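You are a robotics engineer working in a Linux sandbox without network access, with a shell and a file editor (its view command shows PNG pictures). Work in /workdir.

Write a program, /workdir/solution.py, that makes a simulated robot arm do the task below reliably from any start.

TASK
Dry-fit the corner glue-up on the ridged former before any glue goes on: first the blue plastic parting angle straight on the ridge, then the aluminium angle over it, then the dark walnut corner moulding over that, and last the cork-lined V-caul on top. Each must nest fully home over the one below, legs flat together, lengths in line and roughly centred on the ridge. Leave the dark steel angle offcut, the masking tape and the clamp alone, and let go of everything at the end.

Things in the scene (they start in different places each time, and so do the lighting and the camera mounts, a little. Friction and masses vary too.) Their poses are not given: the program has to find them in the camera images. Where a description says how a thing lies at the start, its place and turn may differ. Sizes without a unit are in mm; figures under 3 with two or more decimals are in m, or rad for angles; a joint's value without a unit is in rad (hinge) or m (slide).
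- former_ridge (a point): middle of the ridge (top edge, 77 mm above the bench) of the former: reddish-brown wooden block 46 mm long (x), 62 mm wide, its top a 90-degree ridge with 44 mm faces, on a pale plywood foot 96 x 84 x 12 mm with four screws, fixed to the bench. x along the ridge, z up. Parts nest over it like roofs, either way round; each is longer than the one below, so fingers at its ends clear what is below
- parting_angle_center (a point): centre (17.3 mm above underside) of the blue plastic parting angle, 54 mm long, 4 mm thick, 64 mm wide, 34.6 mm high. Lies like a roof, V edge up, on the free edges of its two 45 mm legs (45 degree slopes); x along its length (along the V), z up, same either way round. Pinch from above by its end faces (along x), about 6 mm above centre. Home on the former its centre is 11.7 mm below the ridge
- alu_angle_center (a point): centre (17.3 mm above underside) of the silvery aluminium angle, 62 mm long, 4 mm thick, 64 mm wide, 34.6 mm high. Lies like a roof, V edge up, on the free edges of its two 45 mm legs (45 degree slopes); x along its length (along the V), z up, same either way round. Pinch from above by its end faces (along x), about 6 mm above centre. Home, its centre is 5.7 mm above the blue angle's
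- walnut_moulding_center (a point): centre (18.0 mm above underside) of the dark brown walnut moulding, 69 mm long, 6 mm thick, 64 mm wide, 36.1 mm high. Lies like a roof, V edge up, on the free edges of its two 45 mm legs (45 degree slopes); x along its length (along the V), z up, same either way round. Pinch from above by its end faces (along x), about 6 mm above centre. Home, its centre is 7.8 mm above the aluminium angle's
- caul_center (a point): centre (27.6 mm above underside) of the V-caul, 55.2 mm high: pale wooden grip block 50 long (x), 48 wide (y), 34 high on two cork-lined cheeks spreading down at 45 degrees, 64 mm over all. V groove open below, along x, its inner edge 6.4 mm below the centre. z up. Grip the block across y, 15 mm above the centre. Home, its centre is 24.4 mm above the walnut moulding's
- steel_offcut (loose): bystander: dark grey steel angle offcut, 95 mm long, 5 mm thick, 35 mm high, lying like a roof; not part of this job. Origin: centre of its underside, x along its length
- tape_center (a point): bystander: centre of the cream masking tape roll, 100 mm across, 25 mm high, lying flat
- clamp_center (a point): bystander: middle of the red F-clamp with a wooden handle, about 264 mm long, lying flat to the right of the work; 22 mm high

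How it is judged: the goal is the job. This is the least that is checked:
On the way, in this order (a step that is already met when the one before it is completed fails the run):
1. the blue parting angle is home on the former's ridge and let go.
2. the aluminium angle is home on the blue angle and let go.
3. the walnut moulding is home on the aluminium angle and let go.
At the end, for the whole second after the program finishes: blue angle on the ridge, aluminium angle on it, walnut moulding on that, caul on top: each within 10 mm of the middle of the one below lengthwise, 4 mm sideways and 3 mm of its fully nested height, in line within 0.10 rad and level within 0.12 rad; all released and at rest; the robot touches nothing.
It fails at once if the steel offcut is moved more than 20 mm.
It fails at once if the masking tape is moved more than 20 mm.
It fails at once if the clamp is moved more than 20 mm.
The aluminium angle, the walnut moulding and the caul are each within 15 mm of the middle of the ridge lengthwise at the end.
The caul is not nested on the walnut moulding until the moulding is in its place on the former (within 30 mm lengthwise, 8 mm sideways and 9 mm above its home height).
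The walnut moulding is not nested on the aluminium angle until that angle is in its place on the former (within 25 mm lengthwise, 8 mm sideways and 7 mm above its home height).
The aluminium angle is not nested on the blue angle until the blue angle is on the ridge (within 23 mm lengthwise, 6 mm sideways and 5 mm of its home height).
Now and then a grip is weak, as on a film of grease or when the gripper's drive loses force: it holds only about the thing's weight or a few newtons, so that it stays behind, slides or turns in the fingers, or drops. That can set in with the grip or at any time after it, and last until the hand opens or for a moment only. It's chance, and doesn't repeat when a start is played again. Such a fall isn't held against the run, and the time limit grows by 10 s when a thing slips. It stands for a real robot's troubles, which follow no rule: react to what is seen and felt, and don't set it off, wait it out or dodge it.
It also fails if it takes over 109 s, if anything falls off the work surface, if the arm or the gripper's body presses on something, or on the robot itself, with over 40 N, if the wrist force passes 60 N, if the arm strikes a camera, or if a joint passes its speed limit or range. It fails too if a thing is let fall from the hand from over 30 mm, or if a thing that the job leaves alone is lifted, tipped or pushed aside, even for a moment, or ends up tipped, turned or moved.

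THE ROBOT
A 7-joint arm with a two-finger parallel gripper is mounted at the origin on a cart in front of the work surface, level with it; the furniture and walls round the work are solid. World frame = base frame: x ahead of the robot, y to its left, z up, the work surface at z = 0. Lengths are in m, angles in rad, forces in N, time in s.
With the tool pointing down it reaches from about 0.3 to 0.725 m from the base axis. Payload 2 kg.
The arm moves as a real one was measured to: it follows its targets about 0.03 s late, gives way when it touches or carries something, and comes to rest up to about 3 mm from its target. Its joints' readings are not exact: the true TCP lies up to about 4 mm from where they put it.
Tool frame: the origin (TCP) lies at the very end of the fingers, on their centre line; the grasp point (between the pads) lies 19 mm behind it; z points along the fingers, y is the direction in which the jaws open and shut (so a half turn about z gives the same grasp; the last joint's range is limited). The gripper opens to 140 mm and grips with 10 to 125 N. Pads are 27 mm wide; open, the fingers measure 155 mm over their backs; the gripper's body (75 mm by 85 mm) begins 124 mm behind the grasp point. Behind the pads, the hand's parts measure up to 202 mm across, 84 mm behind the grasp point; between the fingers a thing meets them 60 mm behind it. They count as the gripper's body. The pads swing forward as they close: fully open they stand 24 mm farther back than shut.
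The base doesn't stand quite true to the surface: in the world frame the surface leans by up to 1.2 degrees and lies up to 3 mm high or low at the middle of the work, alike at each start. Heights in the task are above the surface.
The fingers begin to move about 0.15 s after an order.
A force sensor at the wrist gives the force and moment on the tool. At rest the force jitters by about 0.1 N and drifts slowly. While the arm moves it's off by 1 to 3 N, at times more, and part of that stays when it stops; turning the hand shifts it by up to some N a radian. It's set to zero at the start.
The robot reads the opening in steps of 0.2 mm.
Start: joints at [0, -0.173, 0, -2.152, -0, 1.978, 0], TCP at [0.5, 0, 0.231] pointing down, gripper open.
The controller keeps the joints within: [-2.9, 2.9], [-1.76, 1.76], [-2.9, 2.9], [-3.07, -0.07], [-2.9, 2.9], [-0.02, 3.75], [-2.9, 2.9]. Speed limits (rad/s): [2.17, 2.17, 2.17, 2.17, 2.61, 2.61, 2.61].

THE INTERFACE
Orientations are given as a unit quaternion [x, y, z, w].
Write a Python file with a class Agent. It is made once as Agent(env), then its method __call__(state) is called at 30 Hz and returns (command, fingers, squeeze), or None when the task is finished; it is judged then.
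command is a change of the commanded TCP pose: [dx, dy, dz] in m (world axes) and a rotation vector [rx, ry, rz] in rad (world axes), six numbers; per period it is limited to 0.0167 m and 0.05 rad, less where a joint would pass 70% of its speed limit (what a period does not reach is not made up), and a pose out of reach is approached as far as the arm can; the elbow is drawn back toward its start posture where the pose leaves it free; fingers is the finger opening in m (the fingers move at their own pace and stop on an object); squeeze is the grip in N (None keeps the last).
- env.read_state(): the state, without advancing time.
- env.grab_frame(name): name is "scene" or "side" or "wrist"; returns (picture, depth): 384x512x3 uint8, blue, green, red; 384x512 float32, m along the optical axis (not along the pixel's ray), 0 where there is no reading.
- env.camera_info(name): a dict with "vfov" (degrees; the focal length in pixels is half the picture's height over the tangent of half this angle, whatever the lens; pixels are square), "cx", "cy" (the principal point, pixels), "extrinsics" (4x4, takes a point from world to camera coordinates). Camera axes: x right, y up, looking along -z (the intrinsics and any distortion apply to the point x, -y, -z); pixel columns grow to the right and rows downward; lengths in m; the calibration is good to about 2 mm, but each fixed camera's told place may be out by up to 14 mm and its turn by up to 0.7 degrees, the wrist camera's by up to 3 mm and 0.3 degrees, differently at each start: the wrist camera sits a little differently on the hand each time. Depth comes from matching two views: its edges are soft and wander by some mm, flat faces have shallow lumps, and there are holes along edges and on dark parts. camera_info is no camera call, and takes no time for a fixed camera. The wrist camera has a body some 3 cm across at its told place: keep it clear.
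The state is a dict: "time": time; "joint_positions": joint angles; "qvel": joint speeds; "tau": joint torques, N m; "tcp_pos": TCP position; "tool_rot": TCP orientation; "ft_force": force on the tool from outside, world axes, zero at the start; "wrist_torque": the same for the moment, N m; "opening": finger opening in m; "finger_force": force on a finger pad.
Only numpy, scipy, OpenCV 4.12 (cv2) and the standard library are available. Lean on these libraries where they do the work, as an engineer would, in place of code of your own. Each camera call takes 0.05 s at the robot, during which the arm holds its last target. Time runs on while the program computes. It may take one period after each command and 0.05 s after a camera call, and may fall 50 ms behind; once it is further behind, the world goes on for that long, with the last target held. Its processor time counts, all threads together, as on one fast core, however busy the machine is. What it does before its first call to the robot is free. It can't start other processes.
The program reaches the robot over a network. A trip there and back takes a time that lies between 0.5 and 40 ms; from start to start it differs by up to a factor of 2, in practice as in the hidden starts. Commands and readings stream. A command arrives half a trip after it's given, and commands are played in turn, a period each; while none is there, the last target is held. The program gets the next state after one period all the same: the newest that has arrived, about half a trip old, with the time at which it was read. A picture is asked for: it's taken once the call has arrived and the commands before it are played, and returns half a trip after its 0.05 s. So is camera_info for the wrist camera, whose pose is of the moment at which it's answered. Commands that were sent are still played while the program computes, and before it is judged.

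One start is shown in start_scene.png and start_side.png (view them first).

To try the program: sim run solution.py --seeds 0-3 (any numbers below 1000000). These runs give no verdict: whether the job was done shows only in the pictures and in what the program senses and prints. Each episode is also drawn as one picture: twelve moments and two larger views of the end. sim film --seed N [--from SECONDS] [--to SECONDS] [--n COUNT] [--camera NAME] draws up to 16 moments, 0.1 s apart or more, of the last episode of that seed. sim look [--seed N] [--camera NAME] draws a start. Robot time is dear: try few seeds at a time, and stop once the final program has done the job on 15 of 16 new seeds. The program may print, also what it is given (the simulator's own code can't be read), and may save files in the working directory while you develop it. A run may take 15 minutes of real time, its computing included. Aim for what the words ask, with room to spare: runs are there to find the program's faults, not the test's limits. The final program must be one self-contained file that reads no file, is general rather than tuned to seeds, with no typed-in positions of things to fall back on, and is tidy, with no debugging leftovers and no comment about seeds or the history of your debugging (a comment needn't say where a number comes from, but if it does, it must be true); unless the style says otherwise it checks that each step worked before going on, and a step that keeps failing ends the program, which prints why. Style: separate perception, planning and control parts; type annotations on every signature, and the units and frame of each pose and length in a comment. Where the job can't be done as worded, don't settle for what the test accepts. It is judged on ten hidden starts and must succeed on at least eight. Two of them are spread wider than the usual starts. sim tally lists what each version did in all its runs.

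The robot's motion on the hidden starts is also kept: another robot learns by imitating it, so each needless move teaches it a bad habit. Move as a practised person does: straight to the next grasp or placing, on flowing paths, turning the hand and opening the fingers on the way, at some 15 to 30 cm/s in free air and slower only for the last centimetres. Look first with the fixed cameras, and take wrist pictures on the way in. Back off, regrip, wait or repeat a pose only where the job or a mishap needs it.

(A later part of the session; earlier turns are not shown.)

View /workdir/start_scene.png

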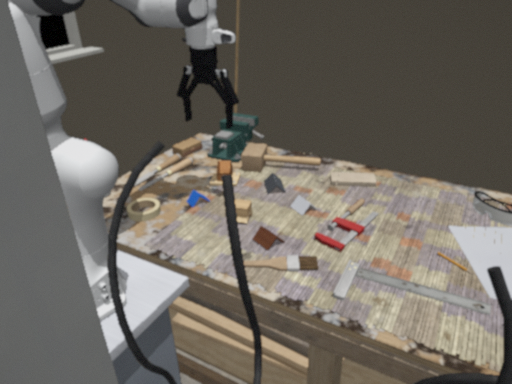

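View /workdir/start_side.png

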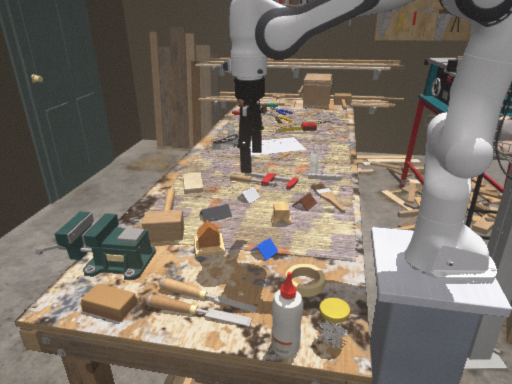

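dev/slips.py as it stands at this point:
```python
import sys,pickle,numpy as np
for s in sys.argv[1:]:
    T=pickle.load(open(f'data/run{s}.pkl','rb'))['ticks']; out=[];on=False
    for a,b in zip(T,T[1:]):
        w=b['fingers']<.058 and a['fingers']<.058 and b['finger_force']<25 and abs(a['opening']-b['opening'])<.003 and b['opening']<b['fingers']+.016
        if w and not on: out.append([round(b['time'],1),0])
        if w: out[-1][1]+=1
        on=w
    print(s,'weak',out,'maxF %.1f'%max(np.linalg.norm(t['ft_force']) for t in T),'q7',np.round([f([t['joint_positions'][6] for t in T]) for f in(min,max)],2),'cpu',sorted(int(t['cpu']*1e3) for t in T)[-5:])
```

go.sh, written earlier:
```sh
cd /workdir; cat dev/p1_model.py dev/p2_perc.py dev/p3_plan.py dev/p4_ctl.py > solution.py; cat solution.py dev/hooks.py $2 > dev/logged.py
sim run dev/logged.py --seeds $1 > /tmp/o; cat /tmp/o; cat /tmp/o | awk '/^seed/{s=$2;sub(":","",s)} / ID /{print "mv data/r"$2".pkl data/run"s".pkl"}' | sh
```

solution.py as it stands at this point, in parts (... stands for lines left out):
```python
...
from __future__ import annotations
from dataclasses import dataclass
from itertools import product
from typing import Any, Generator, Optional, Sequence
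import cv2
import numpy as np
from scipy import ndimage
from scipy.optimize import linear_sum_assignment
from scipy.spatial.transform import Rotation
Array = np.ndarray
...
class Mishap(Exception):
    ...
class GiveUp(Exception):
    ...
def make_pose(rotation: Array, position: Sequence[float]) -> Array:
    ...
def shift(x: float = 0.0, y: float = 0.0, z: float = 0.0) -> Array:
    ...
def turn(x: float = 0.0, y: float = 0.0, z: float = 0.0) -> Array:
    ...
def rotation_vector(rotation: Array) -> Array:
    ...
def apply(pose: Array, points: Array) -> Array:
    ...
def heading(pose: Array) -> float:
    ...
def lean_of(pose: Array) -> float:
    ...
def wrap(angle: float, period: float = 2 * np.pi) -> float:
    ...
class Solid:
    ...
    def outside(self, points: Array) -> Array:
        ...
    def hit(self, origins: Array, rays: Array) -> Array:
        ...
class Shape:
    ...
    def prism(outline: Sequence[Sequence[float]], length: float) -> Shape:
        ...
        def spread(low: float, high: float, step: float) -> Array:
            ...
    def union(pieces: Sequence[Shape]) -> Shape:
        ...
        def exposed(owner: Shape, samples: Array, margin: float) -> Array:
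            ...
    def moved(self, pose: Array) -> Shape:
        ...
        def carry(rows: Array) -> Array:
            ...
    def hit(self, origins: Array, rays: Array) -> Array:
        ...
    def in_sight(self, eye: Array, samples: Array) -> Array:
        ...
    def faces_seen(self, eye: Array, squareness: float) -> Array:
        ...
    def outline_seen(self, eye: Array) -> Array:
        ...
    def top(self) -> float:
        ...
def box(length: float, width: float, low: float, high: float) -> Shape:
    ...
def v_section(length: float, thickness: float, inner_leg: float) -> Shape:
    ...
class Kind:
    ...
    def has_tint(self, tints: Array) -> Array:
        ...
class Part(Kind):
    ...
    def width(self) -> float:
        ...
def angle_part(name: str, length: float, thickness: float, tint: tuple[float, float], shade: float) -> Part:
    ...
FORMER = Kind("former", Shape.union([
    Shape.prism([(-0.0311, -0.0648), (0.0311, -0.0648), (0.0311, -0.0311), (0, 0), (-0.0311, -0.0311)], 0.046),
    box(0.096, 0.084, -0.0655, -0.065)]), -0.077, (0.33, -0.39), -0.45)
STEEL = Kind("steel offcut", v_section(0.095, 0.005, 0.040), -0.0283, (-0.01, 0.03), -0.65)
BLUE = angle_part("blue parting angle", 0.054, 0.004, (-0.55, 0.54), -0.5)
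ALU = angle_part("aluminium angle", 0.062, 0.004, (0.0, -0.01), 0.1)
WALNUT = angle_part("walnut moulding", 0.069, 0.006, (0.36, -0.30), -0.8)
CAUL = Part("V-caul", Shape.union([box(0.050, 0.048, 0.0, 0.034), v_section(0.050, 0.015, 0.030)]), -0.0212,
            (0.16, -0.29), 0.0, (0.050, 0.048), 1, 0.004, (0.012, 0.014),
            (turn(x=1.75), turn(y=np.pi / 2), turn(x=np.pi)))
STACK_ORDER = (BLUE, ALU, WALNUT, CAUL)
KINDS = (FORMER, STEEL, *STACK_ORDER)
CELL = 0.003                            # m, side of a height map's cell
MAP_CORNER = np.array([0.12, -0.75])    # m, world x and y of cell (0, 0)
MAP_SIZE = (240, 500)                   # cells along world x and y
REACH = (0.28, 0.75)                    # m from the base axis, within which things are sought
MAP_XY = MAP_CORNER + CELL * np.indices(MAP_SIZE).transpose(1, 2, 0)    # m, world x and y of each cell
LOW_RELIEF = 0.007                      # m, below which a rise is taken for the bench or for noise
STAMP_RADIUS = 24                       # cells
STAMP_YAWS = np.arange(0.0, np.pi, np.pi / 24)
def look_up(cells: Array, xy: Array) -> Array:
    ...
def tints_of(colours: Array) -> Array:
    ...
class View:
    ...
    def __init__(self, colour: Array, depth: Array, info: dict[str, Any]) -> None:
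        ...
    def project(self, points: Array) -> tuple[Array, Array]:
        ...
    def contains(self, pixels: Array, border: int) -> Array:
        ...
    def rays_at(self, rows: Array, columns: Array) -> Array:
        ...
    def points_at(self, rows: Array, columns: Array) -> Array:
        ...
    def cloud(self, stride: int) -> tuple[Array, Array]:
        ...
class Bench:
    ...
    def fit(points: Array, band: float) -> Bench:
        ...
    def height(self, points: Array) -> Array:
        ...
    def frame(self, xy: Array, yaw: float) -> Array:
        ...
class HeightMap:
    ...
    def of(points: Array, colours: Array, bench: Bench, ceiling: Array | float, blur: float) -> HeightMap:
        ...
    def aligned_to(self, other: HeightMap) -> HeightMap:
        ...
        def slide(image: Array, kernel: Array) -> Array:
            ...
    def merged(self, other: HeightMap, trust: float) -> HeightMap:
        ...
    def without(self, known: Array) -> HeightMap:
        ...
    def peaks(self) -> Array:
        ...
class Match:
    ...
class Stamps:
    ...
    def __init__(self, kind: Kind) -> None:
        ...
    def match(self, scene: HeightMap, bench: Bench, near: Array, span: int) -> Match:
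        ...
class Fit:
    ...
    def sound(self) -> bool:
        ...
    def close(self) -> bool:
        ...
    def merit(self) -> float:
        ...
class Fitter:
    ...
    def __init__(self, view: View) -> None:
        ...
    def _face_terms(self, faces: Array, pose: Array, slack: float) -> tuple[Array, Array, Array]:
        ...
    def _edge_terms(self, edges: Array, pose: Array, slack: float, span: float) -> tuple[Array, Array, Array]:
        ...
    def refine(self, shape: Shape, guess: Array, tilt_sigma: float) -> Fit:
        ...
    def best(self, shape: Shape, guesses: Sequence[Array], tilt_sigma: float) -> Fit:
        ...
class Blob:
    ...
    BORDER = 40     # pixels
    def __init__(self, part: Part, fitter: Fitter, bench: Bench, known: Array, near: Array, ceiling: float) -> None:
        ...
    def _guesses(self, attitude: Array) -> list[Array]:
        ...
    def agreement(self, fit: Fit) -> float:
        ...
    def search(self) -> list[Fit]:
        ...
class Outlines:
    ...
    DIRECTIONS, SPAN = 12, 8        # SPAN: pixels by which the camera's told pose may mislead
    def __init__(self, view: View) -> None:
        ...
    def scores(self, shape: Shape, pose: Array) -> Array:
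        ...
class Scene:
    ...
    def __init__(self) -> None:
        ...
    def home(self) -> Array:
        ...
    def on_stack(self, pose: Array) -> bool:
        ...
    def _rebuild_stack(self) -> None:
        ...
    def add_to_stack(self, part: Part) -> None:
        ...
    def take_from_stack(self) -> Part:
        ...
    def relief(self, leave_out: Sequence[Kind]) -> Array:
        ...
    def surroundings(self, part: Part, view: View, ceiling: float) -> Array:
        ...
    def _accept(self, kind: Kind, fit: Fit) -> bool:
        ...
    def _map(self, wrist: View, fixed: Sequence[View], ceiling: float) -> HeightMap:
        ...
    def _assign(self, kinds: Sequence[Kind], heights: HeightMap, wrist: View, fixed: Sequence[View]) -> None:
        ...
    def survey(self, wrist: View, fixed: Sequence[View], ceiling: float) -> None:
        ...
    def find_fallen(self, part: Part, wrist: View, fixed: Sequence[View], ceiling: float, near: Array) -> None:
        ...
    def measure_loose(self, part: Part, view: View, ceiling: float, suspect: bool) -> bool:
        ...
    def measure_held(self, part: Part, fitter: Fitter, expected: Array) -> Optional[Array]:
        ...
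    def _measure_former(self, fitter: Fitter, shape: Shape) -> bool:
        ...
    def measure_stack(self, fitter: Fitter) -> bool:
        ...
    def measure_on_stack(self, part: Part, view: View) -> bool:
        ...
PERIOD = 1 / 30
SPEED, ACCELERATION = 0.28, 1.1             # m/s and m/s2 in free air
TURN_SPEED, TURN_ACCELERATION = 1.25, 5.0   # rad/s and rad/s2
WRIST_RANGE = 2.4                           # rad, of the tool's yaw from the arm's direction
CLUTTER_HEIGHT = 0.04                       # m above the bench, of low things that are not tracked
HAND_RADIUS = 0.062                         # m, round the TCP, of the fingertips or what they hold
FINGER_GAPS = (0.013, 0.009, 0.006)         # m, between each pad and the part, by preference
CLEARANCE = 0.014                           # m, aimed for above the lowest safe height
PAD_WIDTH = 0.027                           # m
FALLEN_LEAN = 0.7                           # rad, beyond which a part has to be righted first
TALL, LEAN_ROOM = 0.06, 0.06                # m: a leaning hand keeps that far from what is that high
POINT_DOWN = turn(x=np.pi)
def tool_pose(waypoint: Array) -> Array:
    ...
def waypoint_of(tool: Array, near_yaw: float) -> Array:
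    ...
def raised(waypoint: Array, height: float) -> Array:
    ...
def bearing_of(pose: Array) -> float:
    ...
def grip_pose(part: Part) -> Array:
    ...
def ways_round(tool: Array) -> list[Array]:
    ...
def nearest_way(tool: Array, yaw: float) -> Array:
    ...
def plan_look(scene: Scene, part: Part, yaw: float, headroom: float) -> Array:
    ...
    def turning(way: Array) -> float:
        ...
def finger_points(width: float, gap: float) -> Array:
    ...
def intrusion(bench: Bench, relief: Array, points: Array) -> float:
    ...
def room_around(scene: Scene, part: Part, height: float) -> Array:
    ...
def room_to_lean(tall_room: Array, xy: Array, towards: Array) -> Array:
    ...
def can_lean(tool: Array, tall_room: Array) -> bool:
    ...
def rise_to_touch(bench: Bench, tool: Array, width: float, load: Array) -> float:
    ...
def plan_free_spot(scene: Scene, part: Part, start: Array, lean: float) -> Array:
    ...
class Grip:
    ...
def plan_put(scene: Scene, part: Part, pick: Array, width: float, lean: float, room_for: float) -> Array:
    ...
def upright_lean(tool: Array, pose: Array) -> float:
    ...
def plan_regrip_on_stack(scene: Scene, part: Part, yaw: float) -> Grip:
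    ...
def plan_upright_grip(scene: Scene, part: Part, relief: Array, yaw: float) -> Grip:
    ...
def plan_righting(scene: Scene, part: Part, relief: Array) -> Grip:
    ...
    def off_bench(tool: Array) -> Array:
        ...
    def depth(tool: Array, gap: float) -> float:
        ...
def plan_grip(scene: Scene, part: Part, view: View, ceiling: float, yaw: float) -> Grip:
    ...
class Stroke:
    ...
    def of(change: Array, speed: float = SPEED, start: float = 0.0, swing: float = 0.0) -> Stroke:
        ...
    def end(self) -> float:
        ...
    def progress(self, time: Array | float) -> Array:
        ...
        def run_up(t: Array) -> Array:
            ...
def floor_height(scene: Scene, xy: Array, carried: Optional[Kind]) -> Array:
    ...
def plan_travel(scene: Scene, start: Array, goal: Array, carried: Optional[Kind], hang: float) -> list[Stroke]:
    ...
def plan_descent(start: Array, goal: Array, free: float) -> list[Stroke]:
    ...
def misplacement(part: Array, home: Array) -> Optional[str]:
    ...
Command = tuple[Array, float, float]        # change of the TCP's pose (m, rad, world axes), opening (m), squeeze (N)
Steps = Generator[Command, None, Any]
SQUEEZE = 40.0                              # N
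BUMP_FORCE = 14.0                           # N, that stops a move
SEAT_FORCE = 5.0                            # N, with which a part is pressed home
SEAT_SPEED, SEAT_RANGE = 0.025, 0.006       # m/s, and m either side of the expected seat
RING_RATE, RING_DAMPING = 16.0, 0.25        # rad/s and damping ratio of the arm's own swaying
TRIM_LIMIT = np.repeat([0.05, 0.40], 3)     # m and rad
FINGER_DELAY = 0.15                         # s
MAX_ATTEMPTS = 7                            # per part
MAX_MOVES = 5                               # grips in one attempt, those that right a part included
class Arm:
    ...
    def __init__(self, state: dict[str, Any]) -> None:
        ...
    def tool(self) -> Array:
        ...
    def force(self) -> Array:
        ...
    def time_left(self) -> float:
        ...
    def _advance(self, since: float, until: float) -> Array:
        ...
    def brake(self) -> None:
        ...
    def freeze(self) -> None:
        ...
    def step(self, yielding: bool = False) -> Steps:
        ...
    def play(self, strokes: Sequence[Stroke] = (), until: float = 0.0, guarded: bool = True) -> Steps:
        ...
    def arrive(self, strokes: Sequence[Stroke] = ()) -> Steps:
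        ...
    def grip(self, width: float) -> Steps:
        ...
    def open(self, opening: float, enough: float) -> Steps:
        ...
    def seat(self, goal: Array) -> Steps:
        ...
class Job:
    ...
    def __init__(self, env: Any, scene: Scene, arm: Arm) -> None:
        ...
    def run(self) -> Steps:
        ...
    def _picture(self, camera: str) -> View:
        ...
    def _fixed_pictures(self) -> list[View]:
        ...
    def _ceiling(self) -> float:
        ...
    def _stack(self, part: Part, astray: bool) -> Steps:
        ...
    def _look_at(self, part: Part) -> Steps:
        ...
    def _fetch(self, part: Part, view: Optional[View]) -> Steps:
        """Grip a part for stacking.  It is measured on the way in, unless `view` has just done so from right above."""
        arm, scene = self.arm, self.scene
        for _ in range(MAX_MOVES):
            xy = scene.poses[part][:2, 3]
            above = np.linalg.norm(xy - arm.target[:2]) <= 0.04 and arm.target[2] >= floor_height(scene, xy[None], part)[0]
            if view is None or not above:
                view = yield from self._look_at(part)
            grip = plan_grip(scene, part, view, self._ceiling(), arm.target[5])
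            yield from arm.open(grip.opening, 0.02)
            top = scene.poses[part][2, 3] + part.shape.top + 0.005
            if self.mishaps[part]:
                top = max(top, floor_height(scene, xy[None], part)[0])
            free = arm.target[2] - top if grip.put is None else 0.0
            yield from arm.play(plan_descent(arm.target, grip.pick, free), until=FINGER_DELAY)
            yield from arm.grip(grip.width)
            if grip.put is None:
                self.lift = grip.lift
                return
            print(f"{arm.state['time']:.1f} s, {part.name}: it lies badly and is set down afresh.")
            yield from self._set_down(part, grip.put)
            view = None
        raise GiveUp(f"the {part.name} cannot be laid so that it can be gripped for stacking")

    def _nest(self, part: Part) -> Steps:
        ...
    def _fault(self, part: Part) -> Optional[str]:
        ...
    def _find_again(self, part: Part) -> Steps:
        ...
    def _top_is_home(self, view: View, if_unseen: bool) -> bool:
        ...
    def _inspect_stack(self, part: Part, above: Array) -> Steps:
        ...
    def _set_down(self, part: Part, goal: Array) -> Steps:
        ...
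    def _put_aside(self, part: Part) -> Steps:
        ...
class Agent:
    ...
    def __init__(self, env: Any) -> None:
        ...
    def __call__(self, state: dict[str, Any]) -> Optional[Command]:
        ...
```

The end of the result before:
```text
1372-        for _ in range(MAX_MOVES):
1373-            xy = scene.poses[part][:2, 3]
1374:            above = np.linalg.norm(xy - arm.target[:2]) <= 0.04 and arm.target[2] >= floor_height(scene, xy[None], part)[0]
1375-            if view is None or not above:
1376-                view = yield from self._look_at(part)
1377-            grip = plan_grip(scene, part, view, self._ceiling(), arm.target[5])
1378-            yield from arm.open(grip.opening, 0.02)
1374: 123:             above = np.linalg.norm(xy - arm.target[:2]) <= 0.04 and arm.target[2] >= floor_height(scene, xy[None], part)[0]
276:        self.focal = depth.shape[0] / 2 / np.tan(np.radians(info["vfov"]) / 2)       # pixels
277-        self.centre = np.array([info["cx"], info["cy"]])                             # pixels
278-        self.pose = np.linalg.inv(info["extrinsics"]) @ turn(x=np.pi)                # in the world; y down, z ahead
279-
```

```bash
cd /workdir && python3 - <<'E'
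s=open('solution.py').read()
a='''            above = np.linalg.norm(xy - arm.target[:2]) <= 0.04 and arm.target[2] >= floor_height(scene, xy[None], part)[0]
            if view is None or not above:
'''
b='''            too_low = arm.target[2] < floor_height(scene, xy[None], part)[0]
            if view is None or too_low or np.linalg.norm(xy - arm.target[:2]) > 0.04:
'''
assert a in s
open('solution.py','w').write(s.replace(a,b))
E
sh dev/go.sh 200-203 | grep -v -e ID -e seat; python3 dev/slips.py 200 201 202 203
```

```text
seed 200: ran (22.72 s, 0.36 s of it while the program computed)
  peaks (forces smoothed over 0.04 s; joint_speed as a share of its limit): {'wrist_N': 6.93, 'joint_speed': 0.49}
  printed:
      placed 4.7 [ 0.7 -0.3  0.2] [ 0.019 -0.01   0.006]
      placed 9.7 [0.3 0.1 0.7] [ 0.011 -0.009 -0.002]
      placed 15.4 [ 0.1 -0.6  0.3] [ 0.031 -0.005  0.001]
      placed 20.7 [ 0.7 -0.7  0.5] [-0.005 -0.014 -0.001]
    All four parts are nested on the former.
seed 201: ran (24.77 s, 0.47 s of it while the program computed)
  peaks (forces smoothed over 0.04 s; joint_speed as a share of its limit): {'wrist_N': 11.69, 'joint_speed': 0.75}
  printed:
      placed 4.5 [ 1.7 -4.1  9.7] [-0.023  0.003 -0.006]
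    5.4 s, blue parting angle: it is caught, off sideways by -0.0041 m.
      placed 7.4 [-0.2 -0.3  0.7] [-0.009  0.005 -0.001]
      placed 11.9 [-0.4 -0.7  0.9] [0.002 0.007 0.005]
      placed 18.0 [-0.2 -0.2  0.3] [-0.013  0.01   0.005]
      placed 22.8 [-0.3 -0.4  0.5] [-0.005 -0.01  -0.005]
    All four parts are nested on the former.
seed 202: ran (21.16 s, 0.35 s of it while the program computed)
  peaks (forces smoothed over 0.04 s; joint_speed as a share of its limit): {'wrist_N': 8.32, 'joint_speed': 0.55}
  printed:
      placed 4.8 [ 0.1 -0.3  0.1] [-0.005  0.01   0.002]
      placed 10.0 [-0.1 -0.8  0.7] [0.006 0.01  0.   ]
      placed 14.3 [-0.  -0.4  0.4] [-0.006  0.006 -0.006]
      placed 19.2 [ 0.2 -1.  -0.1] [0.009 0.    0.003]
    All four parts are nested on the former.
seed 203: ran (22.77 s, 0.39 s of it while the program computed)
  peaks (forces smoothed over 0.04 s; joint_speed as a share of its limit): {'wrist_N': 8.79, 'joint_speed': 0.5}
  printed:
      placed 5.4 [-1.2 -0.4  0.5] [-0.011  0.007  0.008]
      placed 10.6 [-0.8 -0.7  0.5] [-0.004  0.006  0.009]
      placed 16.0 [ 0.9 -0.4  0.6] [-0.02  0.01 -0.  ]
      placed 20.8 [-0.8 -1.6 -0.3] [-0.034 -0.001 -0.015]
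    All four parts are nested on the former.
seed 200 drawn, picture: /workdir/pics/film_70_200.png
seed 201 drawn, picture: /workdir/pics/film_70_201.png
seed 202 drawn, picture: /workdir/pics/film_70_202.png
seed 203 drawn, picture: /workdir/pics/film_70_203.png
4 run
200 weak [] maxF 9.9 q7 [-1.08  1.34] cpu [41, 41, 48, 49, 363]
201 weak [] maxF 13.8 q7 [-0.68  0.96] cpu [48, 50, 51, 80, 358]
202 weak [] maxF 9.9 q7 [-1.39  1.26] cpu [40, 41, 48, 48, 363]
203 weak [] maxF 9.0 q7 [-1.13  1.54] cpu [38, 40, 50, 56, 352]
```

```bash
cd /workdir && grep -A8 "seed 201: ran" /tmp/o; python3 dev/ticks.py 201 2.6 5.6; cat dev/ticks.py
```

View /workdir/pics/film_70_201.png

```text
seed 201: ran (24.77 s, 0.47 s of it while the program computed)
  peaks (forces smoothed over 0.04 s; joint_speed as a share of its limit): {'wrist_N': 11.69, 'joint_speed': 0.75}
  printed:
      seat [-4.7 -1.6 10. ] [-6.2  1.   7.6]
      placed 4.5 [ 1.7 -4.1  9.7] [-0.023  0.003 -0.006]
    5.4 s, blue parting angle: it is caught, off sideways by -0.0041 m.
      seat [-0.7  0.   0.7] [-1.5  0.2  7.1]
      placed 7.4 [-0.2 -0.3  0.7] [-0.009  0.005 -0.001]
      seat [-0.7  0.2  0.8] [-2.1  1.2  7.1]
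2.60 [ 448.8 -215.5    4.6] err [   1.2   -0.2    1.0    0.3   -2.9   -0.5] trim [   0.4    0.3   -0.3] F [   0.7   -0.0    0.5] 40 52.2 40 1
2.63 [ 448.8 -215.5    5.0] err [   1.1   -0.2    0.6    0.6   -2.9   -0.5] trim [   0.3    0.4   -0.4] F [   0.3    0.1    1.3] 40 52.2 40 0
2.67 [ 448.8 -215.5    6.0] err [   1.2   -0.2   -0.3    0.7   -3.3   -0.6] trim [   0.1    0.4   -0.5] F [   0.1    0.4   -0.7] 40 52.2 40 1
2.70 [ 448.8 -215.5    7.9] err [   1.3   -0.1   -1.7    0.8   -3.8   -0.7] trim [  -0.0    0.4   -0.6] F [   0.2    0.3   -1.0] 40 52.2 40 1
2.73 [ 448.8 -215.5   11.0] err [   1.4   -0.1   -3.4    1.0   -4.2   -0.2] trim [  -0.2    0.4   -0.6] F [   0.2    0.2   -2.3] 40 52.2 40 0
2.77 [ 448.8 -215.5   15.2] err [   1.4   -0.0   -5.1    0.9   -4.3    1.1] trim [  -0.4    0.4   -0.6] F [  -0.1   -0.0   -2.7] 40 52.2 40 1
2.80 [ 448.9 -215.6   20.6] err [   1.4   -0.0   -6.6    0.8   -4.4    1.8] trim [  -0.6    0.4   -0.6] F [   0.2    0.1   -3.3] 40 52.2 40 0
2.83 [ 449.1 -215.8   27.2] err [   1.4    0.1   -7.6    0.6   -4.8    1.0] trim [  -0.8    0.4   -0.6] F [   0.3    0.8   -2.7] 40 52.2 40 0
2.87 [ 449.8 -216.5   34.7] err [   1.3    0.3   -8.2    0.3   -5.4   -0.8] trim [  -1.1    0.5   -0.6] F [   0.1    1.3   -2.8] 40 52.2 40 1
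2.90 [ 451.2 -217.8   42.9] err [   1.0    0.6   -8.4   -0.3   -6.0   -3.5] trim [  -1.4    0.6   -0.6] F [   0.2    0.9   -1.8] 40 52.2 40 1
2.93 [ 453.3 -219.8   51.6] err [   0.3    1.2   -8.2   -1.0   -6.3   -7.5] trim [  -1.7    0.7   -0.6] F [  -0.6    1.6   -1.0] 40 52.2 40 0
2.97 [ 456.2 -222.6   60.3] err [  -0.7    1.9   -7.9   -1.8   -6.3  -10.2] trim [  -1.9    0.8   -0.7] F [  -0.1    1.9   -0.4] 40 52.2 40 1
3.00 [ 460.0 -226.2   68.7] err [  -2.0    2.8   -7.3   -2.4   -6.0  -12.1] trim [  -2.0    0.9   -0.7] F [  -1.5    1.2    1.5] 40 52.2 40 1
3.03 [ 464.7 -230.7   76.6] err [  -3.3    3.8   -6.6   -2.6   -5.5  -14.0] trim [  -2.1    1.0   -0.7] F [  -1.4    0.8   -0.2] 40 52.2 40 0
3.07 [ 470.1 -235.8   83.6] err [  -4.5    4.8   -5.7   -2.5   -5.1  -15.8] trim [  -2.2    1.0   -0.8] F [  -0.8    2.4    0.6] 40 52.2 40 1
3.10 [ 476.2 -241.6   89.6] err [  -5.8    5.6   -4.6   -2.5   -4.5  -17.1] trim [  -2.2    1.1   -0.8] F [  -0.1    1.6    1.1] 40 52.2 40 0
3.13 [ 482.7 -247.8   94.4] err [  -6.9    6.0   -3.4   -2.9   -3.5  -17.7] trim [  -2.2    1.1   -0.9] F [  -1.2    0.7    1.6] 40 52.2 40 0
3.17 [ 489.4 -254.2   98.0] err [  -7.9    6.2   -2.3   -3.6   -2.1  -17.7] trim [  -2.2    1.1   -0.9] F [  -0.5    0.0    2.5] 40 52.2 40 0
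3.20 [ 496.2 -260.6  100.4] err [  -8.6    6.1   -1.4   -4.4   -0.3  -17.5] trim [  -2.2    1.1   -1.0] F [   0.5    0.0    2.4] 40 52.2 40 0
3.23 [ 502.9 -267.0  101.8] err [  -9.1    6.0   -0.9   -4.6    1.5  -17.5] trim [  -2.2    1.2   -1.1] F [   0.8    0.0    1.3] 40 52.2 40 0
3.27 [ 509.7 -273.5  102.5] err [  -9.2    6.1   -0.7   -4.0    2.7  -17.8] trim [  -2.2    1.2   -1.1] F [   0.5    0.3    1.5] 40 52.2 40 0
3.30 [ 516.4 -279.9  102.7] err [  -9.1    6.2   -0.8   -3.2    3.3  -18.0] trim [  -2.2    1.2   -1.0] F [   1.5    0.7    1.1] 40 52.2 40 0
3.33 [ 523.2 -286.3  102.7] err [  -8.9    6.2   -1.2   -2.4    3.4  -18.2] trim [  -2.1    1.3   -0.9] F [   0.6    1.4    0.3] 40 52.2 40 1
3.37 [ 530.0 -292.8  102.7] err [  -8.8    6.0   -1.5   -2.0    3.3  -18.4] trim [  -2.1    1.3   -0.7] F [   1.8    1.0    0.0] 40 52.2 40 0
3.40 [ 536.7 -299.2  102.7] err [  -8.8    5.9   -1.7   -1.7    2.9  -18.6] trim [  -2.1    1.3   -0.5] F [   0.9    1.1    0.0] 40 52.2 40 0
3.43 [ 543.5 -305.6  102.7] err [  -8.9    5.8   -1.7   -1.6    2.5  -18.9] trim [  -2.1    1.4   -0.2] F [   0.5    0.1    0.6] 40 52.2 40 0
3.47 [ 550.3 -312.1  102.7] err [  -8.9    5.8   -1.5   -1.4    2.0  -19.1] trim [  -2.1    1.4   -0.1] F [  -0.7    0.6   -1.0] 40 52.2 40 0
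3.50 [ 557.0 -318.5  102.7] err [  -9.0    5.8   -1.2   -1.2    1.5  -19.3] trim [  -2.1    1.4    0.1] F [  -1.8    0.4    0.0] 40 52.2 40 0
3.53 [ 563.8 -324.9  102.7] err [  -9.1    6.0   -0.8   -1.0    1.2  -19.4] trim [  -2.1    1.5    0.2] F [  -0.7    0.7   -0.9] 40 52.2 40 0
3.57 [ 570.5 -331.4  102.7] err [  -9.2    6.1   -0.5   -0.8    1.0  -19.5] trim [  -2.0    1.5    0.3] F [  -0.6    0.6    0.2] 40 52.2 40 0
3.60 [ 577.1 -337.6  102.7] err [  -9.1    6.2   -0.3   -0.5    1.0  -19.2] trim [  -2.0    1.5    0.3] F [   0.4    0.2    0.6] 40 52.2 40 0
3.63 [ 583.3 -343.5  102.7] err [  -8.9    6.1   -0.3   -0.2    1.1  -18.2] trim [  -2.0    1.6    0.3] F [  -0.6    0.6    0.6] 40 52.2 40 0
3.67 [ 588.9 -348.9  102.7] err [  -8.6    5.8   -0.4    0.5    1.3  -16.7] trim [  -2.0    1.6    0.4] F [  -0.3    0.8    0.3] 40 52.2 40 0
3.70 [ 593.8 -353.6  102.7] err [  -8.1    5.4   -0.7    1.4    1.5  -15.1] trim [  -1.9    1.6    0.5] F [   0.4   -0.7    0.5] 40 52.2 40 0
3.73 [ 597.9 -357.4  102.7] err [  -7.4    4.9   -1.0    2.4    1.7  -13.3] trim [  -1.8    1.6    0.6] F [   0.8   -1.0   -0.0] 40 52.2 40 0
3.77 [ 601.1 -360.5  102.7] err [  -6.5    4.2   -1.2    3.4    1.8  -11.6] trim [  -1.7    1.6    0.8] F [   1.3   -0.9   -0.3] 40 52.2 40 0
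3.80 [ 603.4 -362.7  102.7] err [  -5.5    3.5   -1.2    4.4    1.8  -10.0] trim [  -1.6    1.5    0.9] F [   1.4   -1.3   -0.3] 40 52.2 40 0
3.83 [ 605.0 -364.1  102.7] err [  -4.4    2.7   -1.1    5.1    1.7   -8.6] trim [  -1.4    1.5    1.1] F [   1.5   -0.5   -1.2] 40 52.2 40 0
3.87 [ 605.8 -365.0  102.7] err [  -3.4    2.1   -0.8    5.7    1.5   -7.5] trim [  -1.2    1.4    1.2] F [   0.8   -1.0   -0.8] 40 52.2 40 0
3.90 [ 606.2 -365.3  102.7] err [  -2.4    1.6   -0.3    6.0    1.2   -6.7] trim [  -1.0    1.2    1.2] F [   0.7   -0.7   -0.4] 40 52.2 40 0
3.93 [ 606.3 -365.4  102.7] err [  -1.5    1.3    0.1    6.0    1.0   -6.0] trim [  -0.8    1.1    1.2] F [   1.0   -0.2   -0.5] 40 52.2 40 0
3.97 [ 606.3 -365.4  102.7] err [  -0.9    1.1    0.6    5.5    0.9   -5.2] trim [  -0.7    0.9    1.1] F [   0.7    0.0   -0.6] 40 52.2 40 0
4.00 [ 606.3 -365.4  102.6] err [  -0.5    1.0    1.1    4.6    0.9   -3.5] trim [  -0.7    0.8    1.0] F [   0.4    0.3    0.3] 40 52.2 40 21
4.09 [ 606.7 -365.4  101.9] err [  -0.4    1.2    1.7    3.8    1.1    1.7] trim [  -0.6    0.7    0.9] F [  -0.2    0.5    1.3] 40 52.2 40 0
4.12 [ 607.5 -365.3  100.3] err [  -1.2    1.2    2.4    3.9    1.6    7.3] trim [  -0.6    0.5    0.8] F [  -0.8    0.9    1.6] 40 52.2 40 1
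4.16 [ 608.7 -365.1   97.4] err [  -2.2    1.3    3.3    4.0    2.3   11.1] trim [  -0.5    0.3    0.8] F [  -0.7    0.8    1.7] 40 52.2 40 0
4.19 [ 610.1 -365.0   93.5] err [  -2.9    1.1    4.3    3.9    2.9   11.4] trim [  -0.4    0.1    0.8] F [  -1.3    0.9    2.2] 40 52.2 40 0
4.22 [ 611.4 -364.8   88.7] err [  -3.1    0.7    5.1    3.4    3.3    8.4] trim [  -0.2    0.0    0.8] F [   0.2    1.3    1.8] 40 52.2 40 0
4.26 [ 612.2 -364.7   83.7] err [  -2.9    0.3    5.2    2.8    3.7    3.7] trim [  -0.0   -0.0    0.8] F [   0.8    0.8    0.4] 40 52.2 40 0
4.29 [ 612.6 -364.7   78.7] err [  -2.3    0.1    4.9    2.3    4.0   -0.4] trim [   0.2   -0.0    0.8] F [   0.1    0.8   -0.2] 40 52.2 40 0
4.33 [ 612.6 -364.7   73.7] err [  -1.6   -0.0    4.6    1.9    4.3   -1.7] trim [   0.4   -0.0    0.9] F [  -0.3    0.7   -0.7] 40 52.2 40 0
4.36 [ 612.6 -364.7   68.9] err [  -0.9   -0.2    4.3    1.2    4.0   -1.1] trim [   0.5   -0.0    0.9] F [  -0.4   -0.1   -0.9] 40 52.2 40 1
4.39 [ 612.6 -364.7   64.5] err [  -0.2   -0.3    3.9    0.6    3.2   -0.6] trim [   0.5    0.0    1.0] F [  -0.4    0.6   -1.8] 40 52.2 40 0
4.42 [ 612.6 -364.7   61.0] err [  -2.0   -0.8    4.1   -0.8    8.1    1.5] trim [   0.8    0.1    1.0] F [  -9.3    0.6   10.2] 40 52.2 41 1
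4.46 [ 612.6 -364.7   58.5] err [  -4.2   -1.2    4.9   -0.9   12.6    1.7] trim [   0.8    0.1    1.0] F [  -5.2    0.4    4.1] 40 52.2 40 0
4.49 [ 612.6 -364.7   56.9] err [  -4.6   -1.5    5.9   -0.9   12.5    1.0] trim [   0.8    0.1    1.0] F [  -7.1    0.8    8.5] 40 52.2 41 1
4.53 [ 612.6 -364.7   57.0] err [  -4.7   -1.6    5.7   -0.6   12.4    0.6] trim [   1.4    0.3    0.2] F [  -6.2    1.0    7.6] 40 52.2 40 19
4.61 [ 612.6 -364.7   57.4] err [  -4.7   -1.5    5.2   -0.5   12.1    0.6] trim [   2.0    0.5   -0.5] F [  -7.3    0.4   10.1] 40 52.2 41 0
4.64 [ 612.6 -364.7   58.6] err [  -4.5   -1.5    4.2   -0.7   11.7    0.7] trim [   2.6    0.7   -1.2] F [  -8.1    0.3    7.4] 40 52.2 40 0
4.67 [ 612.6 -364.7   60.7] err [  -4.4   -1.5    2.3   -0.8   11.3    0.7] trim [   3.2    0.9   -1.7] F [  -7.3    0.1    4.5] 40 52.2 40 0
4.71 [ 612.6 -364.7   64.0] err [  -3.9   -1.5   -0.3   -1.2    9.6    0.9] trim [   3.7    1.1   -2.0] F [  -6.5   -0.1    2.6] 40 52.2 40 0
4.74 [ 612.7 -364.6   68.6] err [  -2.5   -1.5   -3.2   -1.9    5.9    1.4] trim [   4.0    1.3   -2.1] F [  -3.9    0.4   -0.7] 40 52.2 40 0
4.78 [ 613.1 -364.6   74.2] err [  -0.3   -1.2   -5.8   -2.9   -0.5    1.5] trim [   4.0    1.4   -2.1] F [  -1.3   -0.2   -3.0] 40 52.2 40 0
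4.81 [ 614.3 -364.4   80.9] err [   2.3   -1.0   -7.7   -4.1   -8.6    0.5] trim [   3.5    1.6   -2.1] F [  -0.5   -0.2   -2.3] 40 52.2 40 0
4.84 [ 616.4 -364.2   88.2] err [   4.1   -0.9   -9.0   -5.3  -15.3   -0.4] trim [   2.8    1.6   -2.1] F [  -0.2    0.4   -2.1] 40 52.2 40 0
4.88 [ 619.6 -363.7   95.8] err [   4.0   -0.3   -9.6   -4.7  -18.0   -1.5] trim [   2.2    1.6   -2.1] F [   0.2    0.2   -1.9] 40 52.2 40 0
4.91 [ 624.1 -363.1  103.4] err [   2.1    0.5   -9.4   -2.2  -17.0   -2.8] trim [   1.8    1.5   -2.1] F [   0.1    0.4   -1.8] 40 52.2 40 0
4.94 [ 629.6 -362.4  110.5] err [  -0.6    1.2   -8.5    0.7  -14.1   -4.2] trim [   1.6    1.2   -2.1] F [  -1.3    1.1   -0.7] 40 52.2 40 0
4.97 [ 636.2 -361.5  116.9] err [  -2.9    1.4   -7.0    2.6  -11.3   -5.3] trim [   1.5    0.9   -2.1] F [  -1.7    0.7    0.6] 40 52.2 40 0
5.01 [ 643.5 -360.6  122.3] err [  -4.3    1.2   -5.1    3.1   -9.5   -5.7] trim [   1.4    0.6   -2.1] F [  -1.8   -0.6    1.0] 40 52.2 40 0
5.04 [ 651.2 -359.5  126.5] err [  -5.0    1.0   -3.6    2.8   -8.6   -5.6] trim [   1.4    0.4   -2.2] F [  -0.5   -0.3    2.8] 40 52.2 40 0
5.08 [ 658.9 -358.5  129.5] err [  -5.4    1.1   -2.7    2.3   -7.5   -5.1] trim [   1.3    0.1   -2.2] F [   0.7   -0.6    2.8] 40 52.2 40 0
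5.11 [ 666.2 -357.5  131.4] err [  -5.7    1.3   -2.6    1.9   -5.6   -4.3] trim [   1.3   -0.2   -2.2] F [   1.3    0.5    2.8] 40 52.2 40 0
5.14 [ 672.9 -356.7  132.3] err [  -5.8    1.5   -2.9    1.5   -3.2   -3.8] trim [   1.2   -0.5   -2.1] F [   1.1    0.7    1.4] 40 52.2 40 0
5.17 [ 678.6 -355.9  132.6] err [  -5.5    1.5   -3.5    1.0   -0.7   -3.5] trim [   1.2   -0.8   -1.7] F [   1.3   -0.1    0.5] 40 52.2 40 0
5.21 [ 683.2 -355.3  132.7] err [  -4.7    1.2   -4.2    0.3    1.1   -3.2] trim [   1.2   -1.0   -1.2] F [   1.7    0.7   -0.4] 40 52.2 40 0
5.24 [ 686.5 -354.8  132.7] err [  -3.5    0.6   -4.6   -0.2    2.2   -2.9] trim [   1.2   -1.1   -0.6] F [   1.8    1.7   -1.0] 40 52.2 40 0
5.28 [ 688.8 -354.5  132.7] err [  -2.2    0.1   -4.7   -0.4    2.7   -2.8] trim [   1.1   -1.2    0.0] F [   1.5    1.6   -1.2] 40 52.2 40 0
5.31 [ 690.0 -354.4  132.7] err [  -1.0   -0.5   -4.3   -0.2    2.8   -2.9] trim [   1.1   -1.2    0.6] F [   1.4    1.3   -0.3] 40 52.2 40 0
5.34 [ 690.5 -354.3  132.7] err [  -0.1   -1.0   -3.5   -0.2    2.8   -3.1] trim [   1.0   -1.0    1.0] F [   0.5    0.3   -0.7] 40 52.2 40 0
5.38 [ 690.6 -354.3  132.7] err [   0.5   -1.5   -2.4   -0.3    2.9   -3.2] trim [   0.9   -0.8    1.3] F [   0.3   -0.2   -0.7] 40 52.2 40 0
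5.41 [ 690.6 -354.3  132.7] err [   0.9   -1.7   -1.1   -0.2    2.8   -3.3] trim [   0.8   -0.6    1.5] F [  -0.0   -0.0    0.3] 40 52.2 40 0
5.44 [ 690.5 -354.3  132.7] err [   1.2   -1.6    0.1    0.1    2.5   -3.2] trim [   0.7   -0.4    1.5] F [   0.3    0.3    0.4] 40 52.2 40 80
import sys,pickle
sys.path.insert(0,'.')
from solution import *
np.set_printoptions(suppress=True,linewidth=220,formatter={'float':lambda x:f'{x:6.1f}'})
L=pickle.load(open(f'data/run{sys.argv[1]}.pkl','rb'))
for t in L['ticks']:
    if float(sys.argv[2])<=t['time']<=float(sys.argv[3]):
        w=waypoint_of(make_pose(Rotation.from_quat(t['tool_rot']).as_matrix(),t['tcp_pos']),t['target'][5])
        print(f"{t['time']:.2f}",t['target'][:3]*1e3,'err',(w-t['target'])*1e3,'trim',t['trim'][:3]*1e3,'F',t['ft_force'],f"{t['fingers']*1e3:.0f} {t['opening']*1e3:.1f} {t['finger_force']:.0f} {t['cpu']*1e3:.0f}")
```

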